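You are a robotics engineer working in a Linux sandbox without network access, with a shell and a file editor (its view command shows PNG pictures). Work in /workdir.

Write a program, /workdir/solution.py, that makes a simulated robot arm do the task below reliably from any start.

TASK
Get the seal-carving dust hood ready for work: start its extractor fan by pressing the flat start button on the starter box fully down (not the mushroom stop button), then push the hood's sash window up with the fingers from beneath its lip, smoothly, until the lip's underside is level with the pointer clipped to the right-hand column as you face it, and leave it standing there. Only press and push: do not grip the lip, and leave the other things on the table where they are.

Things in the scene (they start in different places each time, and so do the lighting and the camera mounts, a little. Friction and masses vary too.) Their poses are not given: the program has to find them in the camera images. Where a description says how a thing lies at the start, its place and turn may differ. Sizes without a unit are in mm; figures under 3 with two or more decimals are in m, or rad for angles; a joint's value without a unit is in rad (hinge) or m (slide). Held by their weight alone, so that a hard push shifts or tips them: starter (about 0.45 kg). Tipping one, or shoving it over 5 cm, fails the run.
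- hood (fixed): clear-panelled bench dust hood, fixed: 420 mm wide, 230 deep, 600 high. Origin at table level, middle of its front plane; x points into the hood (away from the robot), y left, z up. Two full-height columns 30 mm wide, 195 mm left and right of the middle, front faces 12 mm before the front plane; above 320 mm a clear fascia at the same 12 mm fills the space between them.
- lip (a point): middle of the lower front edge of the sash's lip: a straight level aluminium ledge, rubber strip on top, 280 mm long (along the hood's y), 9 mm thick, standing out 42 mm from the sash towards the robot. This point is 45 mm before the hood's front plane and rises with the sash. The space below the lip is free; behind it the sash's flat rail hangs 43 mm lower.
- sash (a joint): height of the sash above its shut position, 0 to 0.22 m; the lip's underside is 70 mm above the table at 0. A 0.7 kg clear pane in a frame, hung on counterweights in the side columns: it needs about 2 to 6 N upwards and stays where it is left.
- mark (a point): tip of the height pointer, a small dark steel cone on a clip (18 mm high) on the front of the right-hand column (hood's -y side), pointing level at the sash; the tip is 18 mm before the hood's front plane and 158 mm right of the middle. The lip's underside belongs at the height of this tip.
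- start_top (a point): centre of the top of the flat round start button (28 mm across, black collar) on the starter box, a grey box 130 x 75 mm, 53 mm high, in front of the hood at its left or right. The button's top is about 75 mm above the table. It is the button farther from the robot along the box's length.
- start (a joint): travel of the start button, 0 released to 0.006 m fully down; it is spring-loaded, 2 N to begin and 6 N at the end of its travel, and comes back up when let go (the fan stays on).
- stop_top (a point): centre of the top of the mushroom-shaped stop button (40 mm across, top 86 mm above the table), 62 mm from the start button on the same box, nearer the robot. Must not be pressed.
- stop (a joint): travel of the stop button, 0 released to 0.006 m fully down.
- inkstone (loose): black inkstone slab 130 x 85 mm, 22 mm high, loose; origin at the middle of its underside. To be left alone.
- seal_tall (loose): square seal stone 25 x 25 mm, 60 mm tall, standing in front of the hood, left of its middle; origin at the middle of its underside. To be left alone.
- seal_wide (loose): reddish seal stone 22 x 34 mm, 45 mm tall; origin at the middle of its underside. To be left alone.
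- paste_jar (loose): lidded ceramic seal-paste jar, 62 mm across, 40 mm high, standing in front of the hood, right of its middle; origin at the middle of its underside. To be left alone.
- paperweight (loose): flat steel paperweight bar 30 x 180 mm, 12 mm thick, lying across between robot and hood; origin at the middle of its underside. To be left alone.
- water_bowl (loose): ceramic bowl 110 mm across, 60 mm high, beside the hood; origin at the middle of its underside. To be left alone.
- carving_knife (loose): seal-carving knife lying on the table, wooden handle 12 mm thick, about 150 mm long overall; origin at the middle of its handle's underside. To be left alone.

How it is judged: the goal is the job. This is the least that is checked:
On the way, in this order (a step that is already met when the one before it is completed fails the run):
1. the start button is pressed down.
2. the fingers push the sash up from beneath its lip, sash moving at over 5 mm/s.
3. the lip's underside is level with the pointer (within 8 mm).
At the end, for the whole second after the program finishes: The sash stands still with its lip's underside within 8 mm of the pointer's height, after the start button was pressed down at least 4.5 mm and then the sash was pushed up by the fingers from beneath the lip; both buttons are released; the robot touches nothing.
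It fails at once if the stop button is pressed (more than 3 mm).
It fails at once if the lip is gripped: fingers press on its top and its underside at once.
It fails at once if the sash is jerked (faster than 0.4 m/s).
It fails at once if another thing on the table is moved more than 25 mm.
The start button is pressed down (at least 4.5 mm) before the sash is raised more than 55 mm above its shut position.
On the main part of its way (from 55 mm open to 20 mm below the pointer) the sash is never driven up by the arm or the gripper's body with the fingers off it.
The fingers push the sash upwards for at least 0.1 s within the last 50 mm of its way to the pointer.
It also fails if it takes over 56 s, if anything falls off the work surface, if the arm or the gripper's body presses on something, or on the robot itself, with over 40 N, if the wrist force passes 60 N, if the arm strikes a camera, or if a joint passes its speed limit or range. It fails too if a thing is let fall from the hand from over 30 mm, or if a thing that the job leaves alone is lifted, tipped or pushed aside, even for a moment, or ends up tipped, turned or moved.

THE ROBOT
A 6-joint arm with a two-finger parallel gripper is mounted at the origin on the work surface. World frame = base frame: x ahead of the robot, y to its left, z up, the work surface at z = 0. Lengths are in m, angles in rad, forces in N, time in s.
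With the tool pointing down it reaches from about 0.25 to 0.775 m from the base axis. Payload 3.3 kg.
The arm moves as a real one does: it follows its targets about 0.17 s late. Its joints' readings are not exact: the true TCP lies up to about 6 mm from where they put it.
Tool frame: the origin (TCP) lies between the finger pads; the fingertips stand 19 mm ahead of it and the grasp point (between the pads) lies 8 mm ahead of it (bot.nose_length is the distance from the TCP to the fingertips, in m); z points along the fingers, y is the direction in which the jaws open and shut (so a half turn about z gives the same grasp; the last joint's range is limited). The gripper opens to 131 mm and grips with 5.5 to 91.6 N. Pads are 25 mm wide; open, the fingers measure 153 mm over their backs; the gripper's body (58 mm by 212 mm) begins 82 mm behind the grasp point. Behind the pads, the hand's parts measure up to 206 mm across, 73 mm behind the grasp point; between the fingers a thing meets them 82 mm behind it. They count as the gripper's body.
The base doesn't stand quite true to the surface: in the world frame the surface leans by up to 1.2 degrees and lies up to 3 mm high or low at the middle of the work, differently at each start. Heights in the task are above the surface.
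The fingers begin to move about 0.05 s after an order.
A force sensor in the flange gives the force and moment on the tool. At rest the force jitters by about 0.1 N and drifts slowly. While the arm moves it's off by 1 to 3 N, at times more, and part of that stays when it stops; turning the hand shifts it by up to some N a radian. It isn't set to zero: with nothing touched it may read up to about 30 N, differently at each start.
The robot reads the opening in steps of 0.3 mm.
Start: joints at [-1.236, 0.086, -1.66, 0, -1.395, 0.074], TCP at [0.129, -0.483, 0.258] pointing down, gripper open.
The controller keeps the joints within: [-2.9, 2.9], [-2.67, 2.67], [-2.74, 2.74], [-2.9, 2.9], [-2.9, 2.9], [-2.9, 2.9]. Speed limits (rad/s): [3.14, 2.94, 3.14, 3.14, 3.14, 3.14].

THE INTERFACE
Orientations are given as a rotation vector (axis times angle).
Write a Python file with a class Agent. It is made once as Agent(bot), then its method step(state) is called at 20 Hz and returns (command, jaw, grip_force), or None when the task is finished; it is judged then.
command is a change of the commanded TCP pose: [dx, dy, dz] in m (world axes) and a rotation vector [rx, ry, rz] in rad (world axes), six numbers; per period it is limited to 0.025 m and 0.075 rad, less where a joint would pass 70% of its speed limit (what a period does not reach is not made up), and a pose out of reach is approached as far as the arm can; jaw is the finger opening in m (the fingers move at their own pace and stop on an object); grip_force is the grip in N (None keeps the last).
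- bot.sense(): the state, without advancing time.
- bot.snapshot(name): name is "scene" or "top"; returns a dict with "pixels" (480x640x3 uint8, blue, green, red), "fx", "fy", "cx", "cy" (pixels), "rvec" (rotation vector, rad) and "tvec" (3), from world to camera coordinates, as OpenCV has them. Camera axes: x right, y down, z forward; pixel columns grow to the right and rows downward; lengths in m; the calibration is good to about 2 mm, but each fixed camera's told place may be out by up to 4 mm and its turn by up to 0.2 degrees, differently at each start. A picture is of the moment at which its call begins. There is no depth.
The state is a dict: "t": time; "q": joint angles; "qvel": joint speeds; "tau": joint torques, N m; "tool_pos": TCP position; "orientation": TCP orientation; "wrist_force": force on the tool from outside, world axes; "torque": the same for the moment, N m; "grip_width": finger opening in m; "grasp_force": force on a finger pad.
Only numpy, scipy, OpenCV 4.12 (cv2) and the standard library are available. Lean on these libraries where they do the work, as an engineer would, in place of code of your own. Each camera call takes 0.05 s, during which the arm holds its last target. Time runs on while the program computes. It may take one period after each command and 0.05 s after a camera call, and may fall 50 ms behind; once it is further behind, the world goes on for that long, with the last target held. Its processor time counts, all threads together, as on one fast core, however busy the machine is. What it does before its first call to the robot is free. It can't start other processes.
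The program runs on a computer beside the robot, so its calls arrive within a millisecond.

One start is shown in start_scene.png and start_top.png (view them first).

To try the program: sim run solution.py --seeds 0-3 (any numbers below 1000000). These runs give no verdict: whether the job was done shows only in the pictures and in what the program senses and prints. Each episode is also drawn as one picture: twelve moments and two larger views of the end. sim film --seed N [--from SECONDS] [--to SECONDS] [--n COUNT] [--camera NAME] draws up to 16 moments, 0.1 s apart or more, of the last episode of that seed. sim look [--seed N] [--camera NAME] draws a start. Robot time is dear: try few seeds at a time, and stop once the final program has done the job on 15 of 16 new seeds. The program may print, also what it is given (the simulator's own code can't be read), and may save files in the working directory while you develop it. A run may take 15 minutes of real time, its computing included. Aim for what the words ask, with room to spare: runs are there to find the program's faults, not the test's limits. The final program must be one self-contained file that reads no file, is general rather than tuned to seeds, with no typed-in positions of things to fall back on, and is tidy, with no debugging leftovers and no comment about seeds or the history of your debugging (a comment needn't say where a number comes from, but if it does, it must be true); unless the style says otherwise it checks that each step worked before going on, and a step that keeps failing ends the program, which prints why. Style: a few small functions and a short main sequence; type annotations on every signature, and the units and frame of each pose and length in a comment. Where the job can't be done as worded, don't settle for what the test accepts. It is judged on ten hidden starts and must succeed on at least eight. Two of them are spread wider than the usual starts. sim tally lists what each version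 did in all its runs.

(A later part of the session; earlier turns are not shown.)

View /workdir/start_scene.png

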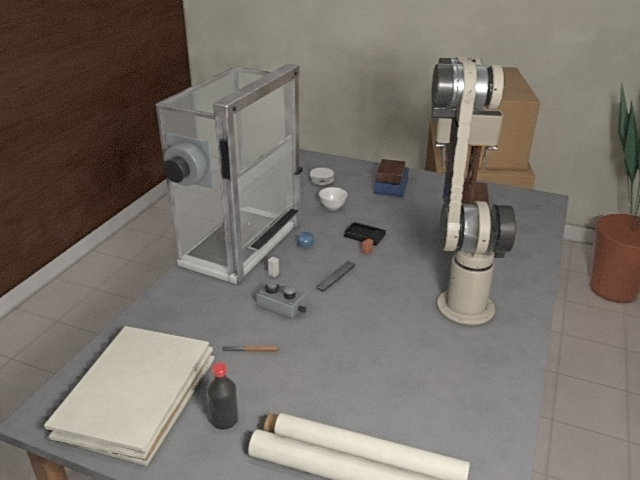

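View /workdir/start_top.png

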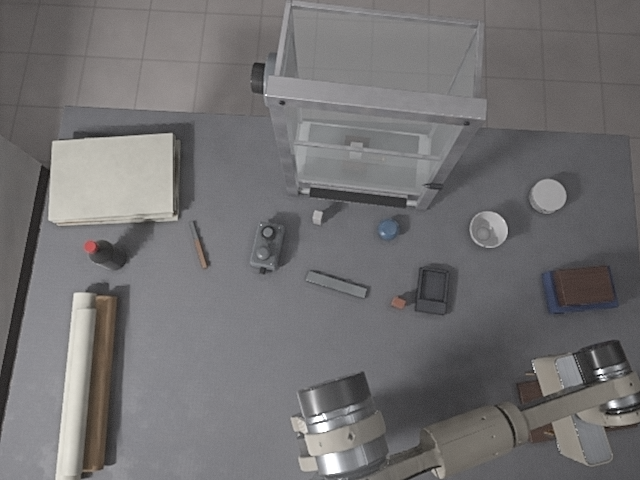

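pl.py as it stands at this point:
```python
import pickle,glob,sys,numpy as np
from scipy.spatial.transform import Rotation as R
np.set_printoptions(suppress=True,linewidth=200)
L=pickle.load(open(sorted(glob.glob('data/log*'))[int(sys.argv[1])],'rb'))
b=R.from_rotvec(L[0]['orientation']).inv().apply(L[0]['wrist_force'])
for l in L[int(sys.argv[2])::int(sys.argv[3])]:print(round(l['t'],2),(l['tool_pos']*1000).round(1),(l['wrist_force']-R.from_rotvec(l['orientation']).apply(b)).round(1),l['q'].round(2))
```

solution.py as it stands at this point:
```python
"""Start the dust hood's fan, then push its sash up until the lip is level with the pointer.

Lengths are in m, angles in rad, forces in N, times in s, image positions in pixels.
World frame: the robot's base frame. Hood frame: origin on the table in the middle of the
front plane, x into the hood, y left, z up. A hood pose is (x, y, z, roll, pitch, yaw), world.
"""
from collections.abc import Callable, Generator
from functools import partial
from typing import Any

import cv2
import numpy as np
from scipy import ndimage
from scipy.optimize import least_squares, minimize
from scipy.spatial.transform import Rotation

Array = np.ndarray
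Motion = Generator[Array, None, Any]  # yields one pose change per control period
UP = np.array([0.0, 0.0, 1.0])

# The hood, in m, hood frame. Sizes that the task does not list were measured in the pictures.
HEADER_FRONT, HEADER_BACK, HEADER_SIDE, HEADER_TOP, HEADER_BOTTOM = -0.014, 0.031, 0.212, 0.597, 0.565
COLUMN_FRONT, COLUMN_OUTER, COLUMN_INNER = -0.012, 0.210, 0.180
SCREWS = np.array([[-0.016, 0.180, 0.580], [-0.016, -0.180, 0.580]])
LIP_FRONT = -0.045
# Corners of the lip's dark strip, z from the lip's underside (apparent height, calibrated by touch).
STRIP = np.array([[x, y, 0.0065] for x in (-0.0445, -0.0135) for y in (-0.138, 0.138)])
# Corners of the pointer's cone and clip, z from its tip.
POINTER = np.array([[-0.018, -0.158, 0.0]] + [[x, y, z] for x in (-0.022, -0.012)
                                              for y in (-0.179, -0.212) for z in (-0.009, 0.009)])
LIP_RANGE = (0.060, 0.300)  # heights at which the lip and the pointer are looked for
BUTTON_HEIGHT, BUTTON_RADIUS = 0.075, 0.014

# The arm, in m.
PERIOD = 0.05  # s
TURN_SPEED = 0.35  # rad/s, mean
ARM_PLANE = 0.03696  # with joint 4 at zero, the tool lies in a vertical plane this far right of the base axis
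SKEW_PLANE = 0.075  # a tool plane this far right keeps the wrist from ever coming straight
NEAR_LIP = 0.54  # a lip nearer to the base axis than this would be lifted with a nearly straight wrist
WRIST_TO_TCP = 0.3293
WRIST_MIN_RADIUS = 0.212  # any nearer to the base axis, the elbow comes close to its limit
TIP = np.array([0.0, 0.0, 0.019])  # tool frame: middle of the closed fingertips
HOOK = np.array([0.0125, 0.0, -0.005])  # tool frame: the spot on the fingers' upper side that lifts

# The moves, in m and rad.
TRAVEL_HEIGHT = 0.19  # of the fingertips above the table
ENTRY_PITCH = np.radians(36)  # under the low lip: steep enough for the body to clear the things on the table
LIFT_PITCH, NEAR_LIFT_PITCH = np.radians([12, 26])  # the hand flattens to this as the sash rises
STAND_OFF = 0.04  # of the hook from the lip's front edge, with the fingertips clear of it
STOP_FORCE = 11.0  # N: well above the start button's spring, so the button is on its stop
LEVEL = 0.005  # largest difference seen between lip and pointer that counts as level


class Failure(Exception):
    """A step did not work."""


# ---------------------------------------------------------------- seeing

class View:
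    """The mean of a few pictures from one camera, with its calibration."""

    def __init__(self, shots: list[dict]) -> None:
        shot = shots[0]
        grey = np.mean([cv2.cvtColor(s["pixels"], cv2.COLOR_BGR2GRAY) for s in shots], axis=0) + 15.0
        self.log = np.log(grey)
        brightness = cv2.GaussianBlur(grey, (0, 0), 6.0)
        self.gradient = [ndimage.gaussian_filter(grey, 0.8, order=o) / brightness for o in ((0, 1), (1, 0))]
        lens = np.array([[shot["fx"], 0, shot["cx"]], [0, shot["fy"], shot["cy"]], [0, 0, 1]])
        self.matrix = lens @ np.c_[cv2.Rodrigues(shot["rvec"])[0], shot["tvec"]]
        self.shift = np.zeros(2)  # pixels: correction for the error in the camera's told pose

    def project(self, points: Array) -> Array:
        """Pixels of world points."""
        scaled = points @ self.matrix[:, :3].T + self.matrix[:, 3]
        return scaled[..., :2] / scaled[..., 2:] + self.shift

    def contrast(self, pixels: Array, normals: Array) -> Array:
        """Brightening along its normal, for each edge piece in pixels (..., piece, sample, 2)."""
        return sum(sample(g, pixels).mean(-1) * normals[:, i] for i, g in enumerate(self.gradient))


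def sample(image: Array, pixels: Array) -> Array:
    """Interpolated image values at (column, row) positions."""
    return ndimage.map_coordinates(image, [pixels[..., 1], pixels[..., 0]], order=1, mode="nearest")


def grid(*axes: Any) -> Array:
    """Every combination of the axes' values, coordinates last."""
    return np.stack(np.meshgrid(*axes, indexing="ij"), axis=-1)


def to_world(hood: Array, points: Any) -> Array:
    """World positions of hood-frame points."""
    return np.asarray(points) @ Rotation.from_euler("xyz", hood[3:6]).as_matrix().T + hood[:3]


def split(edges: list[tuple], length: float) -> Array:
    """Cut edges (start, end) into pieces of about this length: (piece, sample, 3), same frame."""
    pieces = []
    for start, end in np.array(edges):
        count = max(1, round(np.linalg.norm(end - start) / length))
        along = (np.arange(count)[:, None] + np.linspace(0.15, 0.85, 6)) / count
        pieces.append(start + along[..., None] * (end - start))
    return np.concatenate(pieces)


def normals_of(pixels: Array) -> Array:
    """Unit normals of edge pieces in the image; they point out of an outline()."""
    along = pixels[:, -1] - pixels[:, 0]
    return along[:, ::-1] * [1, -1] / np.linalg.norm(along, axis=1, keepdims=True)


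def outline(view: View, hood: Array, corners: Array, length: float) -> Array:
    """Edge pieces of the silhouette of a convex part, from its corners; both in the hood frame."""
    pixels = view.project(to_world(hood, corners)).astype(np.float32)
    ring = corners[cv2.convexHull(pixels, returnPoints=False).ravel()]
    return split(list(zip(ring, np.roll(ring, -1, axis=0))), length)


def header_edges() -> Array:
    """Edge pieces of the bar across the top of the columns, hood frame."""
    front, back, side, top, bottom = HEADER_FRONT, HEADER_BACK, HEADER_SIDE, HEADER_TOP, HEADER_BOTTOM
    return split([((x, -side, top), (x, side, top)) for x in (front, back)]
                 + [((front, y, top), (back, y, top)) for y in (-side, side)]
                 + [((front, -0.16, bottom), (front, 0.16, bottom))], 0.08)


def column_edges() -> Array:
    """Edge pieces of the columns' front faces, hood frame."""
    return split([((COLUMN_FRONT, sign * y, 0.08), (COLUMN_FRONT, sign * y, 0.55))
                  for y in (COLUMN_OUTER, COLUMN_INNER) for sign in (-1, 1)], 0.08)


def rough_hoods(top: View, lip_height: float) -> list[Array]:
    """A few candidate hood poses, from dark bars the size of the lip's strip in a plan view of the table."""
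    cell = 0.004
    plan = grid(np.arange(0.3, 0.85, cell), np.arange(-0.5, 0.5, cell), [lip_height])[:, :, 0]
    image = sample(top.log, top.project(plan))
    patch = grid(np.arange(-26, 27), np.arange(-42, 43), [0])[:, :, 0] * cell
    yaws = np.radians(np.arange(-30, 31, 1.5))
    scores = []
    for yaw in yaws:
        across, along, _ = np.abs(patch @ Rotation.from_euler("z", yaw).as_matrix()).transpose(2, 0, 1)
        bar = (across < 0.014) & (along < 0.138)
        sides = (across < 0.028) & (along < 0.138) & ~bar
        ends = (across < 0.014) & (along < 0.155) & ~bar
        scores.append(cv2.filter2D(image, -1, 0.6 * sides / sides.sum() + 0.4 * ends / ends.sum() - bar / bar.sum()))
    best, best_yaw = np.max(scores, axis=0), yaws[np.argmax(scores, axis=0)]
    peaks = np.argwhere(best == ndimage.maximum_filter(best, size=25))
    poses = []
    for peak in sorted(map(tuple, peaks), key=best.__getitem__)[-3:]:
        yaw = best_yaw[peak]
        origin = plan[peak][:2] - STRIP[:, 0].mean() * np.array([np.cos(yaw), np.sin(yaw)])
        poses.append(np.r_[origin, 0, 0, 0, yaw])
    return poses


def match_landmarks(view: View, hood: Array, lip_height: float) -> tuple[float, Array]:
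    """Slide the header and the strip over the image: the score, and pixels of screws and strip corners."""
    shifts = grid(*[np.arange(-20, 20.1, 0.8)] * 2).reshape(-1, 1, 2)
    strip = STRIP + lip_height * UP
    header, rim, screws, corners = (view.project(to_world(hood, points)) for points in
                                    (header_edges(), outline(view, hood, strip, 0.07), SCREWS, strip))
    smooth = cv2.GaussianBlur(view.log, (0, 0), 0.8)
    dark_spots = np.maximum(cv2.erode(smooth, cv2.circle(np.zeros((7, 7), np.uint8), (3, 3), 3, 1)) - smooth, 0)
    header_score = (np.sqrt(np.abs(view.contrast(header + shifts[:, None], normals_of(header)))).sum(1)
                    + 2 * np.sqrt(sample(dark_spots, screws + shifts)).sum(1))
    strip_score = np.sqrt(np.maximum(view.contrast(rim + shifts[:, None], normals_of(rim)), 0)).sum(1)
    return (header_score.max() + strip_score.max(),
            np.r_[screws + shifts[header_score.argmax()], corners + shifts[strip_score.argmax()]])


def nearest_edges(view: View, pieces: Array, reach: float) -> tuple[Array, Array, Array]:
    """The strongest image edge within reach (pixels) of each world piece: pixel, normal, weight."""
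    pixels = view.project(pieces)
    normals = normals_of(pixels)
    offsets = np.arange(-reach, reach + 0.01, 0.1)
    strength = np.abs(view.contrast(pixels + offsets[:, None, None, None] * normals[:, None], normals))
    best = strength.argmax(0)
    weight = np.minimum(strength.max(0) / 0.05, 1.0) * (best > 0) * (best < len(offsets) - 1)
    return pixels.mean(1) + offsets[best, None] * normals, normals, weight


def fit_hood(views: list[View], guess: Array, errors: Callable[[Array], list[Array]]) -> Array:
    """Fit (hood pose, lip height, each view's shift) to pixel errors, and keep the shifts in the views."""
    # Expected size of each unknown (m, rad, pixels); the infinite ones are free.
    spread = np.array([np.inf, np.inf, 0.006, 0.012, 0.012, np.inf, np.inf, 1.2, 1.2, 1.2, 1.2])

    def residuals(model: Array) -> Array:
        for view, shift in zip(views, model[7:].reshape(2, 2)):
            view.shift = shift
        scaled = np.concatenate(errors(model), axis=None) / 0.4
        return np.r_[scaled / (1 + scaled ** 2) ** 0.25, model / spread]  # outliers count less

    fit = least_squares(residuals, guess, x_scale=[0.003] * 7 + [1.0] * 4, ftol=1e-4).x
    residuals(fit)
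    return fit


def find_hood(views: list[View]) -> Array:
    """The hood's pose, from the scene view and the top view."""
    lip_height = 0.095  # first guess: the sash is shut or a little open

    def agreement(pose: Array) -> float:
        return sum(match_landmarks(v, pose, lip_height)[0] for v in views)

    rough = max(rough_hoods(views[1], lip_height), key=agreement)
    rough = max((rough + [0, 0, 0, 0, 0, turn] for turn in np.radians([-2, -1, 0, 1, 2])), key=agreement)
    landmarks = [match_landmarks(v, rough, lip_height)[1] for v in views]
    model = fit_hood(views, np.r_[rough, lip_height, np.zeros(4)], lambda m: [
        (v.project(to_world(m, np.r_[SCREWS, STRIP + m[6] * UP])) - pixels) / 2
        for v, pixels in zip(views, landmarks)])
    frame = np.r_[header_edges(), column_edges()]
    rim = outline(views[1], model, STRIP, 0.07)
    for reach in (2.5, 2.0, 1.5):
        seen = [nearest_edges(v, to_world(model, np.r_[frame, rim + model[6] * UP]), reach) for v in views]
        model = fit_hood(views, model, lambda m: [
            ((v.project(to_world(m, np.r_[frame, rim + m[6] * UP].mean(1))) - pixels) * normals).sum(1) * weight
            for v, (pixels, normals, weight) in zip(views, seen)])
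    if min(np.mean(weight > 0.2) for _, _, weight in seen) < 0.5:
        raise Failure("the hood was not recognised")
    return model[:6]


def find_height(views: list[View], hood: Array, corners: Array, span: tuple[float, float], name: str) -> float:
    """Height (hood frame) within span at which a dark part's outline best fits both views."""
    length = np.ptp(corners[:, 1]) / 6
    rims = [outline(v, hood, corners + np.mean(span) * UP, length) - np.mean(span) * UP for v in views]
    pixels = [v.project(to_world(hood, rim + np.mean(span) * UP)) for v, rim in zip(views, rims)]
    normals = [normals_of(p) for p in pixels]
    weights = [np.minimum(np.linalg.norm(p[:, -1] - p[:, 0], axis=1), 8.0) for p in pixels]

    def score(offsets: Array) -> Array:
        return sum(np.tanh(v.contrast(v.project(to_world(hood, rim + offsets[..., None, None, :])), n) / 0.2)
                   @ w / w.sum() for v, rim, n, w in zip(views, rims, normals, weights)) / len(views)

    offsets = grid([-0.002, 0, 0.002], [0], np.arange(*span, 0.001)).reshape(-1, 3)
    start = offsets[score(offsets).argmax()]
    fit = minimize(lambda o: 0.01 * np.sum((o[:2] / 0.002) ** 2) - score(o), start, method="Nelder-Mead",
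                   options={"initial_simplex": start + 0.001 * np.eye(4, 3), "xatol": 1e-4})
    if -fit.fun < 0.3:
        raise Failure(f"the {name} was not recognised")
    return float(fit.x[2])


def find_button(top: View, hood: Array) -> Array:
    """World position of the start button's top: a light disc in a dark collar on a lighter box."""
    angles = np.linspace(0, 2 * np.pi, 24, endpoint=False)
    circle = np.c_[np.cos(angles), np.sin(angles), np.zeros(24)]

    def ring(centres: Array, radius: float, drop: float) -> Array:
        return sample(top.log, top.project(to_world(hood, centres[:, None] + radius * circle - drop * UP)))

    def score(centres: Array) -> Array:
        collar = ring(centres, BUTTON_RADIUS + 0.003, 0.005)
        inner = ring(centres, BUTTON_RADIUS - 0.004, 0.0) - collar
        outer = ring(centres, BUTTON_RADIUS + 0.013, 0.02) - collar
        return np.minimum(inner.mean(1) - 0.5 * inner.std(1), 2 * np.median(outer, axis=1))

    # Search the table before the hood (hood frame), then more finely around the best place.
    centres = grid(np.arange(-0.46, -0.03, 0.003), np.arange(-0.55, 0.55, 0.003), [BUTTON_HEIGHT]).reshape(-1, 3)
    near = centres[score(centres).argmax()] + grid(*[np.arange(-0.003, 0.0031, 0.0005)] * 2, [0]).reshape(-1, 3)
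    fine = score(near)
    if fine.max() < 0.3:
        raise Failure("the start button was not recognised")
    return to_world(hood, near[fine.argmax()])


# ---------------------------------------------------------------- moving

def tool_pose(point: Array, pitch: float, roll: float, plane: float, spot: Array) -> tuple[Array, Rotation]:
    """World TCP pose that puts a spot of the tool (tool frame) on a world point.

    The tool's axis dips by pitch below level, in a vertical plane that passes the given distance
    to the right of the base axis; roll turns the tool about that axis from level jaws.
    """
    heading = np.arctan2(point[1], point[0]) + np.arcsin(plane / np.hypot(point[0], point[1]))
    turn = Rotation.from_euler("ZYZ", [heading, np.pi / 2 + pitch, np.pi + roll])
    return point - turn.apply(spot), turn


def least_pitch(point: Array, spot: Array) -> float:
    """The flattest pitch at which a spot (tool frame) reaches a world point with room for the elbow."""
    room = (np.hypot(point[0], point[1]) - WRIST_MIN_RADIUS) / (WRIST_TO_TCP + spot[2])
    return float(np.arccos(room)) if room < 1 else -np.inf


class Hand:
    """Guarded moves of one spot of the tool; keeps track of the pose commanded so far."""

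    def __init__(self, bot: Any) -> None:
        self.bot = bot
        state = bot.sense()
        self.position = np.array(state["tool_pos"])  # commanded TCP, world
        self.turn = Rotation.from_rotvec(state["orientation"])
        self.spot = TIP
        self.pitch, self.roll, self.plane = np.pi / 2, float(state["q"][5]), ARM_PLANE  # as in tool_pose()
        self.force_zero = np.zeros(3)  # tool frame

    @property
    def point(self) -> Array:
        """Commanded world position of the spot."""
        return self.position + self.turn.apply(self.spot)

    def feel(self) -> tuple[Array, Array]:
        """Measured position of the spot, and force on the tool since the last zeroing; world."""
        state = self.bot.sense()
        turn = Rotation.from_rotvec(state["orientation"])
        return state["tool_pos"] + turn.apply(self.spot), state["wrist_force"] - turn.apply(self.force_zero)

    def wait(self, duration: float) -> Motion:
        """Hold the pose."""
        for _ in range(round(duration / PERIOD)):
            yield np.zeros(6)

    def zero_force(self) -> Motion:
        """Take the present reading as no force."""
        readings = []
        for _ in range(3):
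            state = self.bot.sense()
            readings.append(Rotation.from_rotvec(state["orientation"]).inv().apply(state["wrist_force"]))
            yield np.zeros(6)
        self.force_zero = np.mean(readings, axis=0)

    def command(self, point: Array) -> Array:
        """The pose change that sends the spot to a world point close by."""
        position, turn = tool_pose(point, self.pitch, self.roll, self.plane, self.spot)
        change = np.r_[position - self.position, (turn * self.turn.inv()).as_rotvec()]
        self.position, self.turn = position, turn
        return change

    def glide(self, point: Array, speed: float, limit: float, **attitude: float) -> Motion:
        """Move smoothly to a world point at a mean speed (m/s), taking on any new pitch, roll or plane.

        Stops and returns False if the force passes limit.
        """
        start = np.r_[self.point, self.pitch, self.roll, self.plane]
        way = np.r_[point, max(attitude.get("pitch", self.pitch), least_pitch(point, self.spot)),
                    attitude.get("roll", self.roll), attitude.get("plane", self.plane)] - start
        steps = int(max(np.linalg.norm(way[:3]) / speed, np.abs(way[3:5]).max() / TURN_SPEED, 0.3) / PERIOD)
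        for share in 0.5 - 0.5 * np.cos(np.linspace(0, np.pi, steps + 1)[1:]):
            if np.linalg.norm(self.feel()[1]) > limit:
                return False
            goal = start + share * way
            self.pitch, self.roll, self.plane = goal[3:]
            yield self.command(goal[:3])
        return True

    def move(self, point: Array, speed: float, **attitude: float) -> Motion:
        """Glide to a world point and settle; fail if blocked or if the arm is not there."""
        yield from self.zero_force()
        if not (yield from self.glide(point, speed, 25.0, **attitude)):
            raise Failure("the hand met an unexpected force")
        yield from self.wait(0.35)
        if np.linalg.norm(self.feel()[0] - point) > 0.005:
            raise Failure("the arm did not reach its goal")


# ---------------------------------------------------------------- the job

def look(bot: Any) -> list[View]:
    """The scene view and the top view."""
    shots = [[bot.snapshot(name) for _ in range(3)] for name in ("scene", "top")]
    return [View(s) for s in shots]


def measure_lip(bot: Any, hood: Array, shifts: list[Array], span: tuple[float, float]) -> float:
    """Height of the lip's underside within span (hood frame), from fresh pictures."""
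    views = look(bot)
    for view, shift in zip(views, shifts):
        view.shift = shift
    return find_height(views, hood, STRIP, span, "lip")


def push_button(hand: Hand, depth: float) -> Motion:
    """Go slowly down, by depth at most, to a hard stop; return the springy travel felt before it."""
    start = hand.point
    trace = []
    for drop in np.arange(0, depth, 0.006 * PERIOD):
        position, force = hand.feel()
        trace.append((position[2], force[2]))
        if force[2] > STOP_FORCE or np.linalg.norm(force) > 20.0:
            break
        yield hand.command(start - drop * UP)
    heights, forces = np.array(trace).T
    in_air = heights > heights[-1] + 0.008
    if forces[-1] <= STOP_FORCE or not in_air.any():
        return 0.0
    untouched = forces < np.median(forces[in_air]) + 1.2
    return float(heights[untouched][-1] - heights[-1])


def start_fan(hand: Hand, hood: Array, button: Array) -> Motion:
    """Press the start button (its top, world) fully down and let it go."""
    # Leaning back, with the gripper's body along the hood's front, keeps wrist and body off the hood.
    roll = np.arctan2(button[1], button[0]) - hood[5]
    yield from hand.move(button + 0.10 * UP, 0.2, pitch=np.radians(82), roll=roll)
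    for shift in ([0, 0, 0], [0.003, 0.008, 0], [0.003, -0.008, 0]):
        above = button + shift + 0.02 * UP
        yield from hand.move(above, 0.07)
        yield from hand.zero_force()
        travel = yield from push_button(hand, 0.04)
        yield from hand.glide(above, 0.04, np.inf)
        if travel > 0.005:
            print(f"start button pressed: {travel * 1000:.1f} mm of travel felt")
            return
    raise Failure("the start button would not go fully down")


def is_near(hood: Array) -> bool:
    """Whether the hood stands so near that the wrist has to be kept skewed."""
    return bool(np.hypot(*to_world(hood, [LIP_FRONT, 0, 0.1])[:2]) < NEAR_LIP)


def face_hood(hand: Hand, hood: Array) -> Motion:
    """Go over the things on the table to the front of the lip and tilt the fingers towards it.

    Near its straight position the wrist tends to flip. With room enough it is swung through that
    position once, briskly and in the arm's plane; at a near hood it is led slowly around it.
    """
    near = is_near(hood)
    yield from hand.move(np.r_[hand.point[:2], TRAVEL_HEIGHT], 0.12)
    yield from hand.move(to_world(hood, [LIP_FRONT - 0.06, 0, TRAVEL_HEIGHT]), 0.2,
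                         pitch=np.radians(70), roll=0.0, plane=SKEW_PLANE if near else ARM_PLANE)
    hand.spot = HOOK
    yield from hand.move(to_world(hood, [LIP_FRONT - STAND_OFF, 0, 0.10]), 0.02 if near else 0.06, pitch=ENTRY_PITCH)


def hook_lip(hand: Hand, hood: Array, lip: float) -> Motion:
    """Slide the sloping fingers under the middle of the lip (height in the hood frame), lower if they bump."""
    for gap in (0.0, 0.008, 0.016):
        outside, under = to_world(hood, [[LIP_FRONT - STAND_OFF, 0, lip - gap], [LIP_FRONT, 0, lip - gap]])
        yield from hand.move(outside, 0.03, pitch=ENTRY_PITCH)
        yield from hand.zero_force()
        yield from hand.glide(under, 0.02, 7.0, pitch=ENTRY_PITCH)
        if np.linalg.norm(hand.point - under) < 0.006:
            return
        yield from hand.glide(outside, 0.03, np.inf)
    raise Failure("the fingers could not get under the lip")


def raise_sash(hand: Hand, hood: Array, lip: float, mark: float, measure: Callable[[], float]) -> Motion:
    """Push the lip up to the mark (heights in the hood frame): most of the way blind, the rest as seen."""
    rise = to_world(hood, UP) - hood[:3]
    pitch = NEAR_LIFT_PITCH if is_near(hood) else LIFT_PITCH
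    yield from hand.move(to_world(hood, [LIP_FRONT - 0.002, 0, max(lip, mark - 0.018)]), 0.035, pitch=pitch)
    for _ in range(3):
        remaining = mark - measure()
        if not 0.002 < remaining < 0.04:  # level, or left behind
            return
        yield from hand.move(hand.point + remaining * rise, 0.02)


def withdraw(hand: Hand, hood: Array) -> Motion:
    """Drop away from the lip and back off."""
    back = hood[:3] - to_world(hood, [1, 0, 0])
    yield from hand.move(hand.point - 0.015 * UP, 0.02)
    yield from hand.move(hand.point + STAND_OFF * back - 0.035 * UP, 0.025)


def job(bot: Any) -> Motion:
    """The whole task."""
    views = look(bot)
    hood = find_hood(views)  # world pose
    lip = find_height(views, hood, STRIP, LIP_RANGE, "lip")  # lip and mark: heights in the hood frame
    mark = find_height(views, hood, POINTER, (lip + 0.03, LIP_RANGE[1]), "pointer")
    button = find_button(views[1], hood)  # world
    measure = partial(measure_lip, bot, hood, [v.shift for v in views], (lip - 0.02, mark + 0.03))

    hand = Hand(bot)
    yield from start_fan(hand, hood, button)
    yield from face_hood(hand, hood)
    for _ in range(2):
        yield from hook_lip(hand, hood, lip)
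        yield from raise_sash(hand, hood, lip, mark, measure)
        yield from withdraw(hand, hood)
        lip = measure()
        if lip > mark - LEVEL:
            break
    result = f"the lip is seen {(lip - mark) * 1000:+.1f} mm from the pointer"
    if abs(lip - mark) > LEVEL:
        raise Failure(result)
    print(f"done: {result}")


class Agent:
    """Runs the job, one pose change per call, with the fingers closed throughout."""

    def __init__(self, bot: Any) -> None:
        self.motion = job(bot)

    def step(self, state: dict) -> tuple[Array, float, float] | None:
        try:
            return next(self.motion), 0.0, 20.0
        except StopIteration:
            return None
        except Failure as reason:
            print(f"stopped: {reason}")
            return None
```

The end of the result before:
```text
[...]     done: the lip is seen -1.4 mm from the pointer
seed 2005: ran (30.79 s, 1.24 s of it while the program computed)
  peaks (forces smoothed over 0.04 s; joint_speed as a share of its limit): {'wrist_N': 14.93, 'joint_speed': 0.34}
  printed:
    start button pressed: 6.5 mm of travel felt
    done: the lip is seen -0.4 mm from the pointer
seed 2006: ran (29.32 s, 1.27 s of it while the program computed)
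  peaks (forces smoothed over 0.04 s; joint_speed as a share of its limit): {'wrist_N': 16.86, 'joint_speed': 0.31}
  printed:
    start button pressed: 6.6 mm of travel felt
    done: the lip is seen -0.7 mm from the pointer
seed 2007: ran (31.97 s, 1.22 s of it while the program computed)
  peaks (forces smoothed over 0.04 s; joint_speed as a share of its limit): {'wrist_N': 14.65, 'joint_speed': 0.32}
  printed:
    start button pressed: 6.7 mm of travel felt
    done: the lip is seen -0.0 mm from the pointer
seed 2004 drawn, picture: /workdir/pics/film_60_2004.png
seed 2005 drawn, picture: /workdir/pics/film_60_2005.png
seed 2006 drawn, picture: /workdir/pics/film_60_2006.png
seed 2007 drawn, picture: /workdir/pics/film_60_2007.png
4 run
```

```bash
cd /workdir; cat v_debug.py devtail.py > dev.py; sim run dev.py --seeds 2001 | grep -v 'press \['; python3 pl.py -1 0 2 | tail -n 75 | head -60
```

View /workdir/pics/film_56_2001.png

```text
seed 2001: ran (32.86 s, 1.26 s of it while the program computed)
  peaks (forces smoothed over 0.04 s; joint_speed as a share of its limit): {'wrist_N': 15.88, 'joint_speed': 0.31}
  printed:
    start button pressed: 6.6 mm of travel felt
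    done: the lip is seen +3.3 mm from the pointer
    lip [-0.0004 -0.0007  0.1055] 0.8632596682983972 0.5756098878453122
    pointer [0.0005 0.0001 0.2573] 0.6761338083678919 0.3365635073417572
    button [-0.138  0.355  0.075] 1.0724459915349953 0.22967182782817658
    found [ 0.6426 -0.1315 -0.0011 -0.0189  0.0054  0.1406] 0.10549683036343377 0.257328490099945 [0.4564 0.202  0.068 ]
    lip [-0.0006 -0.0008  0.2366] 0.8797289376060494 0.631220962549555
    hook 0.23561623690742206 0.23664897861550216
    lip [-0.0004 -0.0008  0.2607] 0.8538166207651784 0.4671192223470301
    hook 0.2602459428307485 0.2607161442974272
    lip [-0.0004 -0.0008  0.2607] 0.868215432836244 0.4887087731124431
    qmin [-1.236  -0.4419 -2.5749 -0.0014 -1.3952 -0.0055] qmax [ 0.4907  0.1612 -1.6608  0.0042  0.8259  0.2763]
seed 2001 drawn, picture: /workdir/pics/film_61_2001.png
1 run
23.26 [ 596.2 -135.   154.2] [-10.3 -11.7 -14. ] [-0.16  0.07 -2.43 -0.    0.5   0.  ]
23.36 [ 596.4 -134.9  159.7] [-11.1 -12.4 -13.9] [-0.16  0.07 -2.43 -0.    0.52  0.  ]
23.46 [ 596.7 -134.9  165.2] [-10.8 -12.  -13.6] [-0.16  0.06 -2.44 -0.    0.54  0.  ]
23.56 [ 597.2 -134.8  171. ] [ -8.4 -11.3 -14.3] [-0.16  0.06 -2.44 -0.    0.55  0.  ]
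23.66 [ 597.6 -134.8  176.6] [ -6.8 -12.4 -14.1] [-0.16  0.05 -2.45 -0.    0.57  0.  ]
23.76 [ 597.9 -134.7  181.8] [ -6.6 -12.  -14.9] [-0.16  0.05 -2.45 -0.    0.59  0.  ]
23.86 [ 598.2 -134.6  186.7] [ -7.2 -11.4 -14. ] [-0.16  0.04 -2.46 -0.    0.6   0.  ]
23.96 [ 598.3 -134.6  191.4] [ -7.1 -12.4 -13.7] [-0.16  0.04 -2.46 -0.    0.62  0.  ]
24.06 [ 598.7 -134.6  196. ] [ -4.9 -12.2 -13.9] [-0.16  0.04 -2.46 -0.    0.63  0.  ]
24.16 [ 599.  -134.5  200.4] [ -3.9 -12.  -13.4] [-0.16  0.03 -2.46 -0.    0.64  0.  ]
24.26 [ 599.2 -134.5  204.2] [ -4.1 -11.7 -14. ] [-0.16  0.03 -2.47 -0.    0.65  0.  ]
24.36 [ 599.3 -134.4  207.7] [ -3.7 -11.  -14.4] [-0.16  0.03 -2.47 -0.    0.66  0.  ]
24.46 [ 599.5 -134.4  210.9] [ -2.8 -11.2 -14.1] [-0.16  0.03 -2.47 -0.    0.67  0.  ]
24.56 [ 599.6 -134.4  213.7] [ -2.4 -12.8 -13.7] [-0.16  0.03 -2.47 -0.    0.68  0.  ]
24.66 [ 599.8 -134.4  216.1] [ -2.8 -12.1 -13.3] [-0.16  0.02 -2.47 -0.    0.69  0.  ]
24.76 [ 599.9 -134.3  218. ] [ -3.2 -12.7 -12.9] [-0.16  0.02 -2.47 -0.    0.7   0.  ]
24.86 [ 600.  -134.3  219.5] [ -2.4 -12.5 -12.9] [-0.16  0.02 -2.47 -0.    0.7   0.  ]
24.96 [ 600.  -134.3  220.6] [ -2.5 -11.9 -13.7] [-0.16  0.02 -2.47 -0.    0.7   0.  ]
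25.06 [ 600.1 -134.3  221.1] [ -2.2 -12.6 -13.9] [-0.16  0.02 -2.47 -0.    0.71  0.  ]
25.16 [ 600.1 -134.3  221.4] [ -2.1 -12.3 -13.7] [-0.16  0.02 -2.47 -0.    0.71  0.  ]
25.26 [ 600.1 -134.3  221.5] [ -1.9 -12.2 -13.5] [-0.16  0.02 -2.47 -0.    0.71  0.  ]
25.66 [ 600.1 -134.3  221.4] [ -2.  -12.2 -13.5] [-0.16  0.02 -2.47 -0.    0.71  0.  ]
25.76 [ 600.1 -134.3  221.5] [ -1.9 -12.4 -13.6] [-0.16  0.02 -2.47 -0.    0.71  0.  ]
25.86 [ 600.1 -134.3  221.6] [ -2.  -12.3 -13.8] [-0.16  0.02 -2.47 -0.    0.71  0.  ]
25.96 [ 600.1 -134.3  221.8] [ -2.5 -11.8 -14.1] [-0.16  0.02 -2.47 -0.    0.71  0.  ]
26.06 [ 600.3 -134.3  223.5] [ -2.9 -10.8 -14.6] [-0.16  0.02 -2.47 -0.    0.71  0.  ]
26.16 [ 600.4 -134.3  226.2] [ -0.9 -11.9 -13.8] [-0.16  0.01 -2.47 -0.    0.7   0.  ]
26.26 [ 600.3 -134.1  229.4] [  2.3 -12.3 -14. ] [-0.16  0.   -2.48 -0.    0.7   0.  ]
26.36 [ 600.1 -134.   233.7] [  4.6 -13.5 -13.8] [-0.16 -0.01 -2.48 -0.    0.69  0.  ]
26.46 [ 600.  -133.9  237.8] [  5.3 -13.1 -13.4] [-0.16 -0.02 -2.48 -0.    0.68  0.  ]
26.56 [ 599.7 -133.7  241. ] [  5.1 -12.2 -13.3] [-0.16 -0.03 -2.48 -0.    0.67  0.  ]
26.66 [ 599.5 -133.6  243.4] [  4.6 -11.8 -14.1] [-0.16 -0.04 -2.48 -0.    0.66  0.  ]
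26.76 [ 599.2 -133.5  245.1] [  4.3 -11.5 -13.7] [-0.16 -0.05 -2.48 -0.    0.65  0.  ]
26.86 [ 599.1 -133.5  246. ] [  4.7 -12.2 -13.2] [-0.16 -0.05 -2.48 -0.    0.65  0.  ]
26.96 [ 599.  -133.5  246.1] [  4.5 -12.6 -13. ] [-0.16 -0.05 -2.48 -0.    0.65  0.  ]
27.06 [ 599.  -133.5  246.1] [  4.6 -12.6 -12.3] [-0.16 -0.05 -2.48 -0.    0.65  0.  ]
27.46 [ 599.  -133.4  246.1] [  4.7 -12.4 -12.6] [-0.16 -0.05 -2.48 -0.    0.64  0.  ]
27.56 [ 599.  -133.4  246.1] [  4.7 -12.7 -12.5] [-0.16 -0.05 -2.48 -0.    0.64  0.  ]
27.66 [ 599.  -133.4  246.1] [  5.1 -12.7 -12.6] [-0.16 -0.05 -2.48 -0.    0.64  0.  ]
27.76 [ 599.  -133.5  246.2] [  5.  -12.6 -12.7] [-0.16 -0.05 -2.48 -0.    0.64  0.  ]
27.86 [ 599.  -133.4  246. ] [  3.5 -12.6 -11.2] [-0.16 -0.05 -2.48 -0.    0.65  0.  ]
27.96 [ 599.4 -133.5  245.6] [  2.8 -12.   -8.9] [-0.16 -0.05 -2.48 -0.    0.65  0.  ]
28.06 [ 599.8 -133.6  242.5] [  3.8 -11.1 -10.3] [-0.16 -0.03 -2.48 -0.    0.67  0.  ]
28.16 [ 599.5 -133.5  238. ] [  3.1 -11.4 -10.3] [-0.16 -0.02 -2.48 -0.    0.68  0.  ]
28.26 [ 599.2 -133.5  234.4] [  3.  -10.9 -10.8] [-0.16 -0.01 -2.48 -0.    0.68  0.  ]
28.36 [ 599.1 -133.5  232.2] [  2.8 -10.6  -9.7] [-0.16 -0.01 -2.48 -0.    0.69  0.  ]
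28.46 [ 599.1 -133.4  231.4] [  2.7 -11.3  -9.7] [-0.16 -0.   -2.48 -0.    0.69  0.  ]
28.56 [ 599.2 -133.5  231.5] [  2.5 -11.7  -9.5] [-0.16 -0.   -2.48 -0.    0.7   0.  ]
28.66 [ 599.2 -133.5  231.6] [  3.1 -11.6  -9.4] [-0.16 -0.   -2.48 -0.    0.7   0.  ]
28.76 [ 599.2 -133.5  231.6] [  3.2 -11.3  -9.6] [-0.16 -0.   -2.48 -0.    0.7   0.  ]
28.86 [ 599.2 -133.4  231.6] [  3.1 -11.5  -9.6] [-0.16 -0.   -2.48 -0.    0.7   0.  ]
28.96 [ 599.1 -133.5  231.6] [  3.1 -11.4  -9.5] [-0.16 -0.   -2.48 -0.    0.7   0.  ]
29.06 [ 598.9 -133.5  231.3] [  3.1 -11.2  -9.1] [-0.16 -0.   -2.48 -0.    0.7   0.  ]
29.16 [ 598.2 -133.4  230.5] [  3.  -11.4  -9.3] [-0.16 -0.   -2.48 -0.    0.7   0.  ]
29.26 [ 597.3 -133.3  229.6] [  3.8 -11.5  -9.5] [-0.16 -0.   -2.48 -0.    0.7   0.  ]
29.36 [ 596.  -133.1  228.4] [  3.9 -11.7  -9.7] [-0.16 -0.   -2.49 -0.    0.71  0.  ]
29.46 [ 594.3 -132.8  226.8] [  3.  -11.1  -9.6] [-0.16 -0.   -2.49 -0.    0.71  0.  ]
29.56 [ 592.2 -133.2  225. ] [  3.5 -11.3  -9.2] [-0.16  0.   -2.5  -0.    0.72  0.  ]
29.66 [ 589.6 -134.   222.8] [  3.1 -11.7 -10.1] [-0.16  0.   -2.5  -0.    0.73  0.  ]
29.76 [ 587.  -134.8  220.5] [  3.  -11.2  -9.8] [-0.16  0.   -2.51 -0.    0.73  0.  ]
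```

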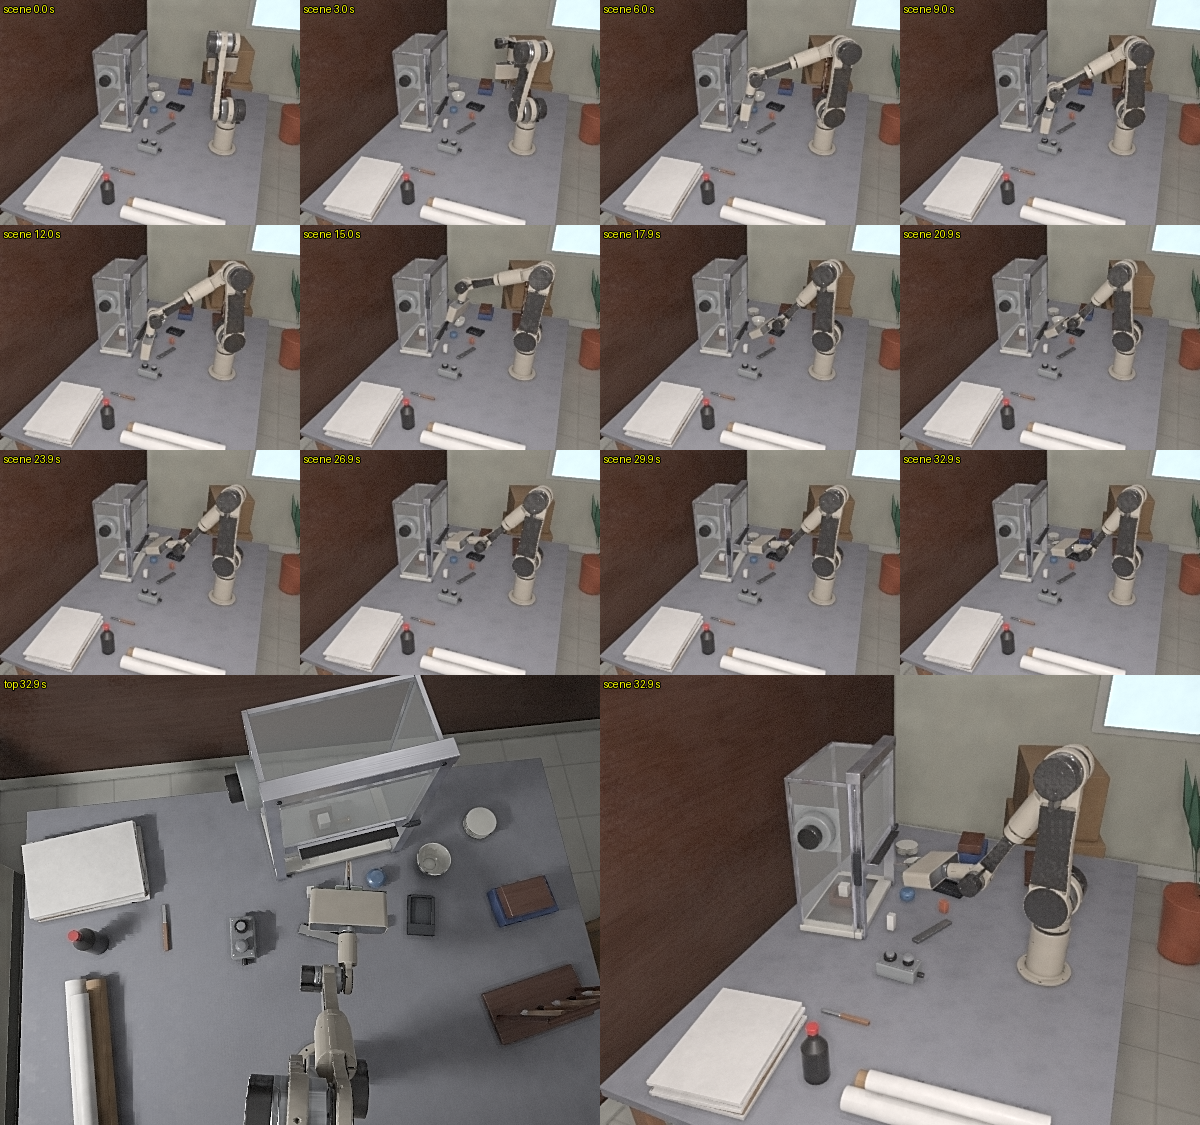

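```bash
cd /workdir; python3 - <<'E'
s=open('solution.py').read()
def rep(a,b):
    global s
    assert a in s,a
    s=s.replace(a,b)
rep("self.feel()[0] - point) > 0.005","self.feel()[0] - point) > 0.012")
rep('''        yield from hand.move(hand.point + remaining * rise, 0.02)''','''        # The arm can stick short of its target and may or may not make that up: split the difference.
        lag = (hand.point - hand.feel()[0]) @ rise
        yield from hand.move(hand.point + (remaining - lag / 2) * rise, 0.02)''')
open('solution.py','w').write(s)
E
for r in 3000-3003 3004-3007; do sim run solution.py --seeds $r | grep -v -e drawn -e printed; done
```

```text
seed 3000: ran (32.19 s, 1.19 s of it while the program computed)
  peaks (forces smoothed over 0.04 s; joint_speed as a share of its limit): {'wrist_N': 14.82, 'joint_speed': 0.32}
    start button pressed: 6.9 mm of travel felt
    done: the lip is seen -0.4 mm from the pointer
seed 3001: ran (32.15 s, 1.25 s of it while the program computed)
  peaks (forces smoothed over 0.04 s; joint_speed as a share of its limit): {'wrist_N': 14.73, 'joint_speed': 0.37}
    start button pressed: 6.6 mm of travel felt
    done: the lip is seen +0.4 mm from the pointer
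seed 3002: ran (29.92 s, 1.23 s of it while the program computed)
  peaks (forces smoothed over 0.04 s; joint_speed as a share of its limit): {'wrist_N': 15.1, 'joint_speed': 0.31}
    start button pressed: 5.9 mm of travel felt
    done: the lip is seen -0.9 mm from the pointer
seed 3003: ran (29.84 s, 1.19 s of it while the program computed)
  peaks (forces smoothed over 0.04 s; joint_speed as a share of its limit): {'wrist_N': 14.06, 'joint_speed': 0.32}
    start button pressed: 6.7 mm of travel felt
    done: the lip is seen -1.0 mm from the pointer
4 run
seed 3004: ran (31.17 s, 1.22 s of it while the program computed)
  peaks (forces smoothed over 0.04 s; joint_speed as a share of its limit): {'wrist_N': 14.66, 'joint_speed': 0.31}
    start button pressed: 6.9 mm of travel felt
    done: the lip is seen +0.6 mm from the pointer
seed 3005: ran (31.45 s, 1.15 s of it while the program computed)
  peaks (forces smoothed over 0.04 s; joint_speed as a share of its limit): {'wrist_N': 15.12, 'joint_speed': 0.31}
    start button pressed: 6.5 mm of travel felt
    done: the lip is seen -0.8 mm from the pointer
seed 3006: ran (29.97 s, 1.17 s of it while the program computed)
  peaks (forces smoothed over 0.04 s; joint_speed as a share of its limit): {'wrist_N': 16.17, 'joint_speed': 0.31}
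    start button pressed: 6.8 mm of travel felt
    done: the lip is seen +0.2 mm from the pointer
seed 3007: ran (31.93 s, 1.18 s of it while the program computed)
  peaks (forces smoothed over 0.04 s; joint_speed as a share of its limit): {'wrist_N': 14.64, 'joint_speed': 0.33}
    start button pressed: 6.6 mm of travel felt
    done: the lip is seen -0.5 mm from the pointer
4 run
```

```bash
cd /workdir; for r in 3008-3011 3012-3015; do sim run solution.py --seeds $r | grep -v -e drawn -e printed; done; sim tally | tail -4
python3 - <<'E'
import cv2,glob,numpy as np
I=[cv2.imread(glob.glob(f'pics/film_*_{s}.png')[0])[675:][30:330,720:1100] for s in range(3000,3016)]
cv2.imwrite('a.png',cv2.resize(np.vstack([np.hstack(I[i:i+4]) for i in range(0,16,4)]),None,fx=1.25,fy=1.25,interpolation=cv2.INTER_CUBIC))
E
grep -n -i -E 'debug|seed|open\(' solution.py
```

View /workdir/a.png

```text
seed 3008: ran (30.22 s, 1.27 s of it while the program computed)
  peaks (forces smoothed over 0.04 s; joint_speed as a share of its limit): {'wrist_N': 15.24, 'joint_speed': 0.31}
    start button pressed: 6.6 mm of travel felt
    done: the lip is seen -0.7 mm from the pointer
seed 3009: ran (29.36 s, 1.26 s of it while the program computed)
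  peaks (forces smoothed over 0.04 s; joint_speed as a share of its limit): {'wrist_N': 15.03, 'joint_speed': 0.31}
    start button pressed: 6.3 mm of travel felt
    done: the lip is seen +0.4 mm from the pointer
seed 3010: ran (30.5 s, 1.25 s of it while the program computed)
  peaks (forces smoothed over 0.04 s; joint_speed as a share of its limit): {'wrist_N': 14.76, 'joint_speed': 0.31}
    start button pressed: 6.7 mm of travel felt
    done: the lip is seen -0.3 mm from the pointer
seed 3011: ran (28.57 s, 1.32 s of it while the program computed)
  peaks (forces smoothed over 0.04 s; joint_speed as a share of its limit): {'wrist_N': 16.4, 'joint_speed': 0.31}
    start button pressed: 6.7 mm of travel felt
    done: the lip is seen -0.3 mm from the pointer
4 run
seed 3012: ran (33.41 s, 1.21 s of it while the program computed)
  peaks (forces smoothed over 0.04 s; joint_speed as a share of its limit): {'wrist_N': 14.92, 'joint_speed': 0.34}
    start button pressed: 6.6 mm of travel felt
    done: the lip is seen -0.0 mm from the pointer
seed 3013: ran (34.58 s, 1.23 s of it while the program computed)
  peaks (forces smoothed over 0.04 s; joint_speed as a share of its limit): {'wrist_N': 15.2, 'joint_speed': 0.31}
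    start button pressed: 6.5 mm of travel felt
    done: the lip is seen +1.2 mm from the pointer
seed 3014: ran (32.74 s, 1.24 s of it while the program computed)
  peaks (forces smoothed over 0.04 s; joint_speed as a share of its limit): {'wrist_N': 13.94, 'joint_speed': 0.34}
    start button pressed: 6.6 mm of travel felt
    done: the lip is seen +1.1 mm from the pointer
seed 3015: ran (28.57 s, 1.23 s of it while the program computed)
  peaks (forces smoothed over 0.04 s; joint_speed as a share of its limit): {'wrist_N': 15.26, 'joint_speed': 0.31}
    start button pressed: 6.7 mm of travel felt
    done: the lip is seen -0.8 mm from the pointer
4 run
version 8, dev.py: 3 runs, on seeds 11,112,2001; peak wrist force 17 N, highest fall 0 mm, largest shift of a thing to be left alone 0 mm
version 9, dev2.py: 2 runs, on seeds 100-101; peak wrist force 18 N, highest fall 0 mm, largest shift of a thing to be left alone 0 mm
version 10, solution.py: 8 runs, on seeds 2000-2007; peak wrist force 17 N, highest fall 0 mm, largest shift of a thing to be left alone 0 mm
version 11, solution.py as it stands: 16 runs, on seeds 3000-3015; peak wrist force 16 N, highest fall 0 mm, largest shift of a thing to be left alone 0 mm
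```

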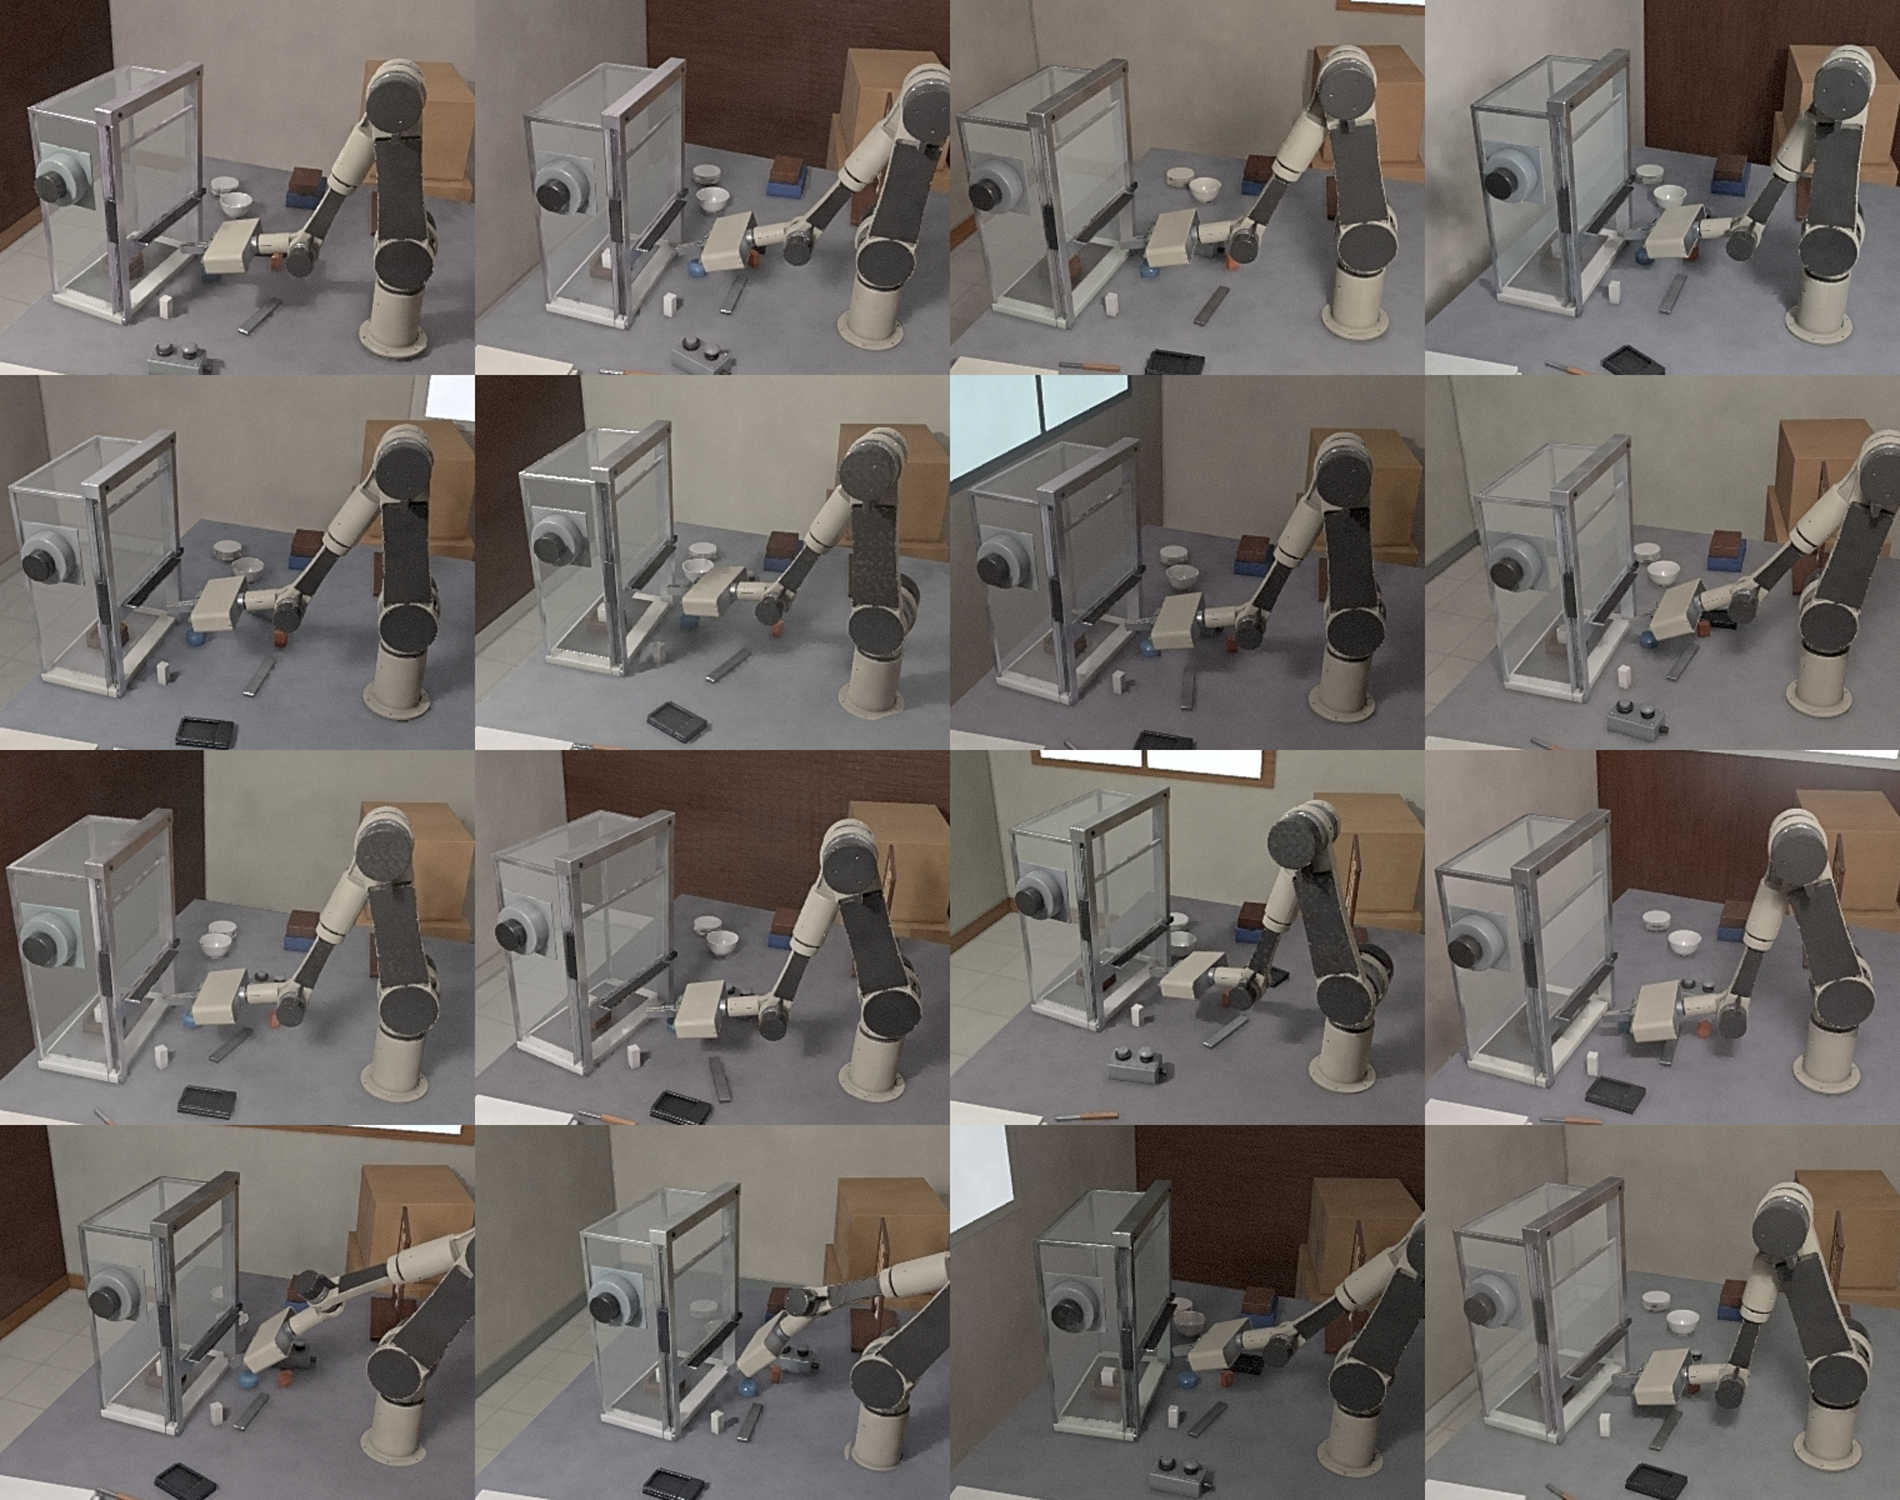

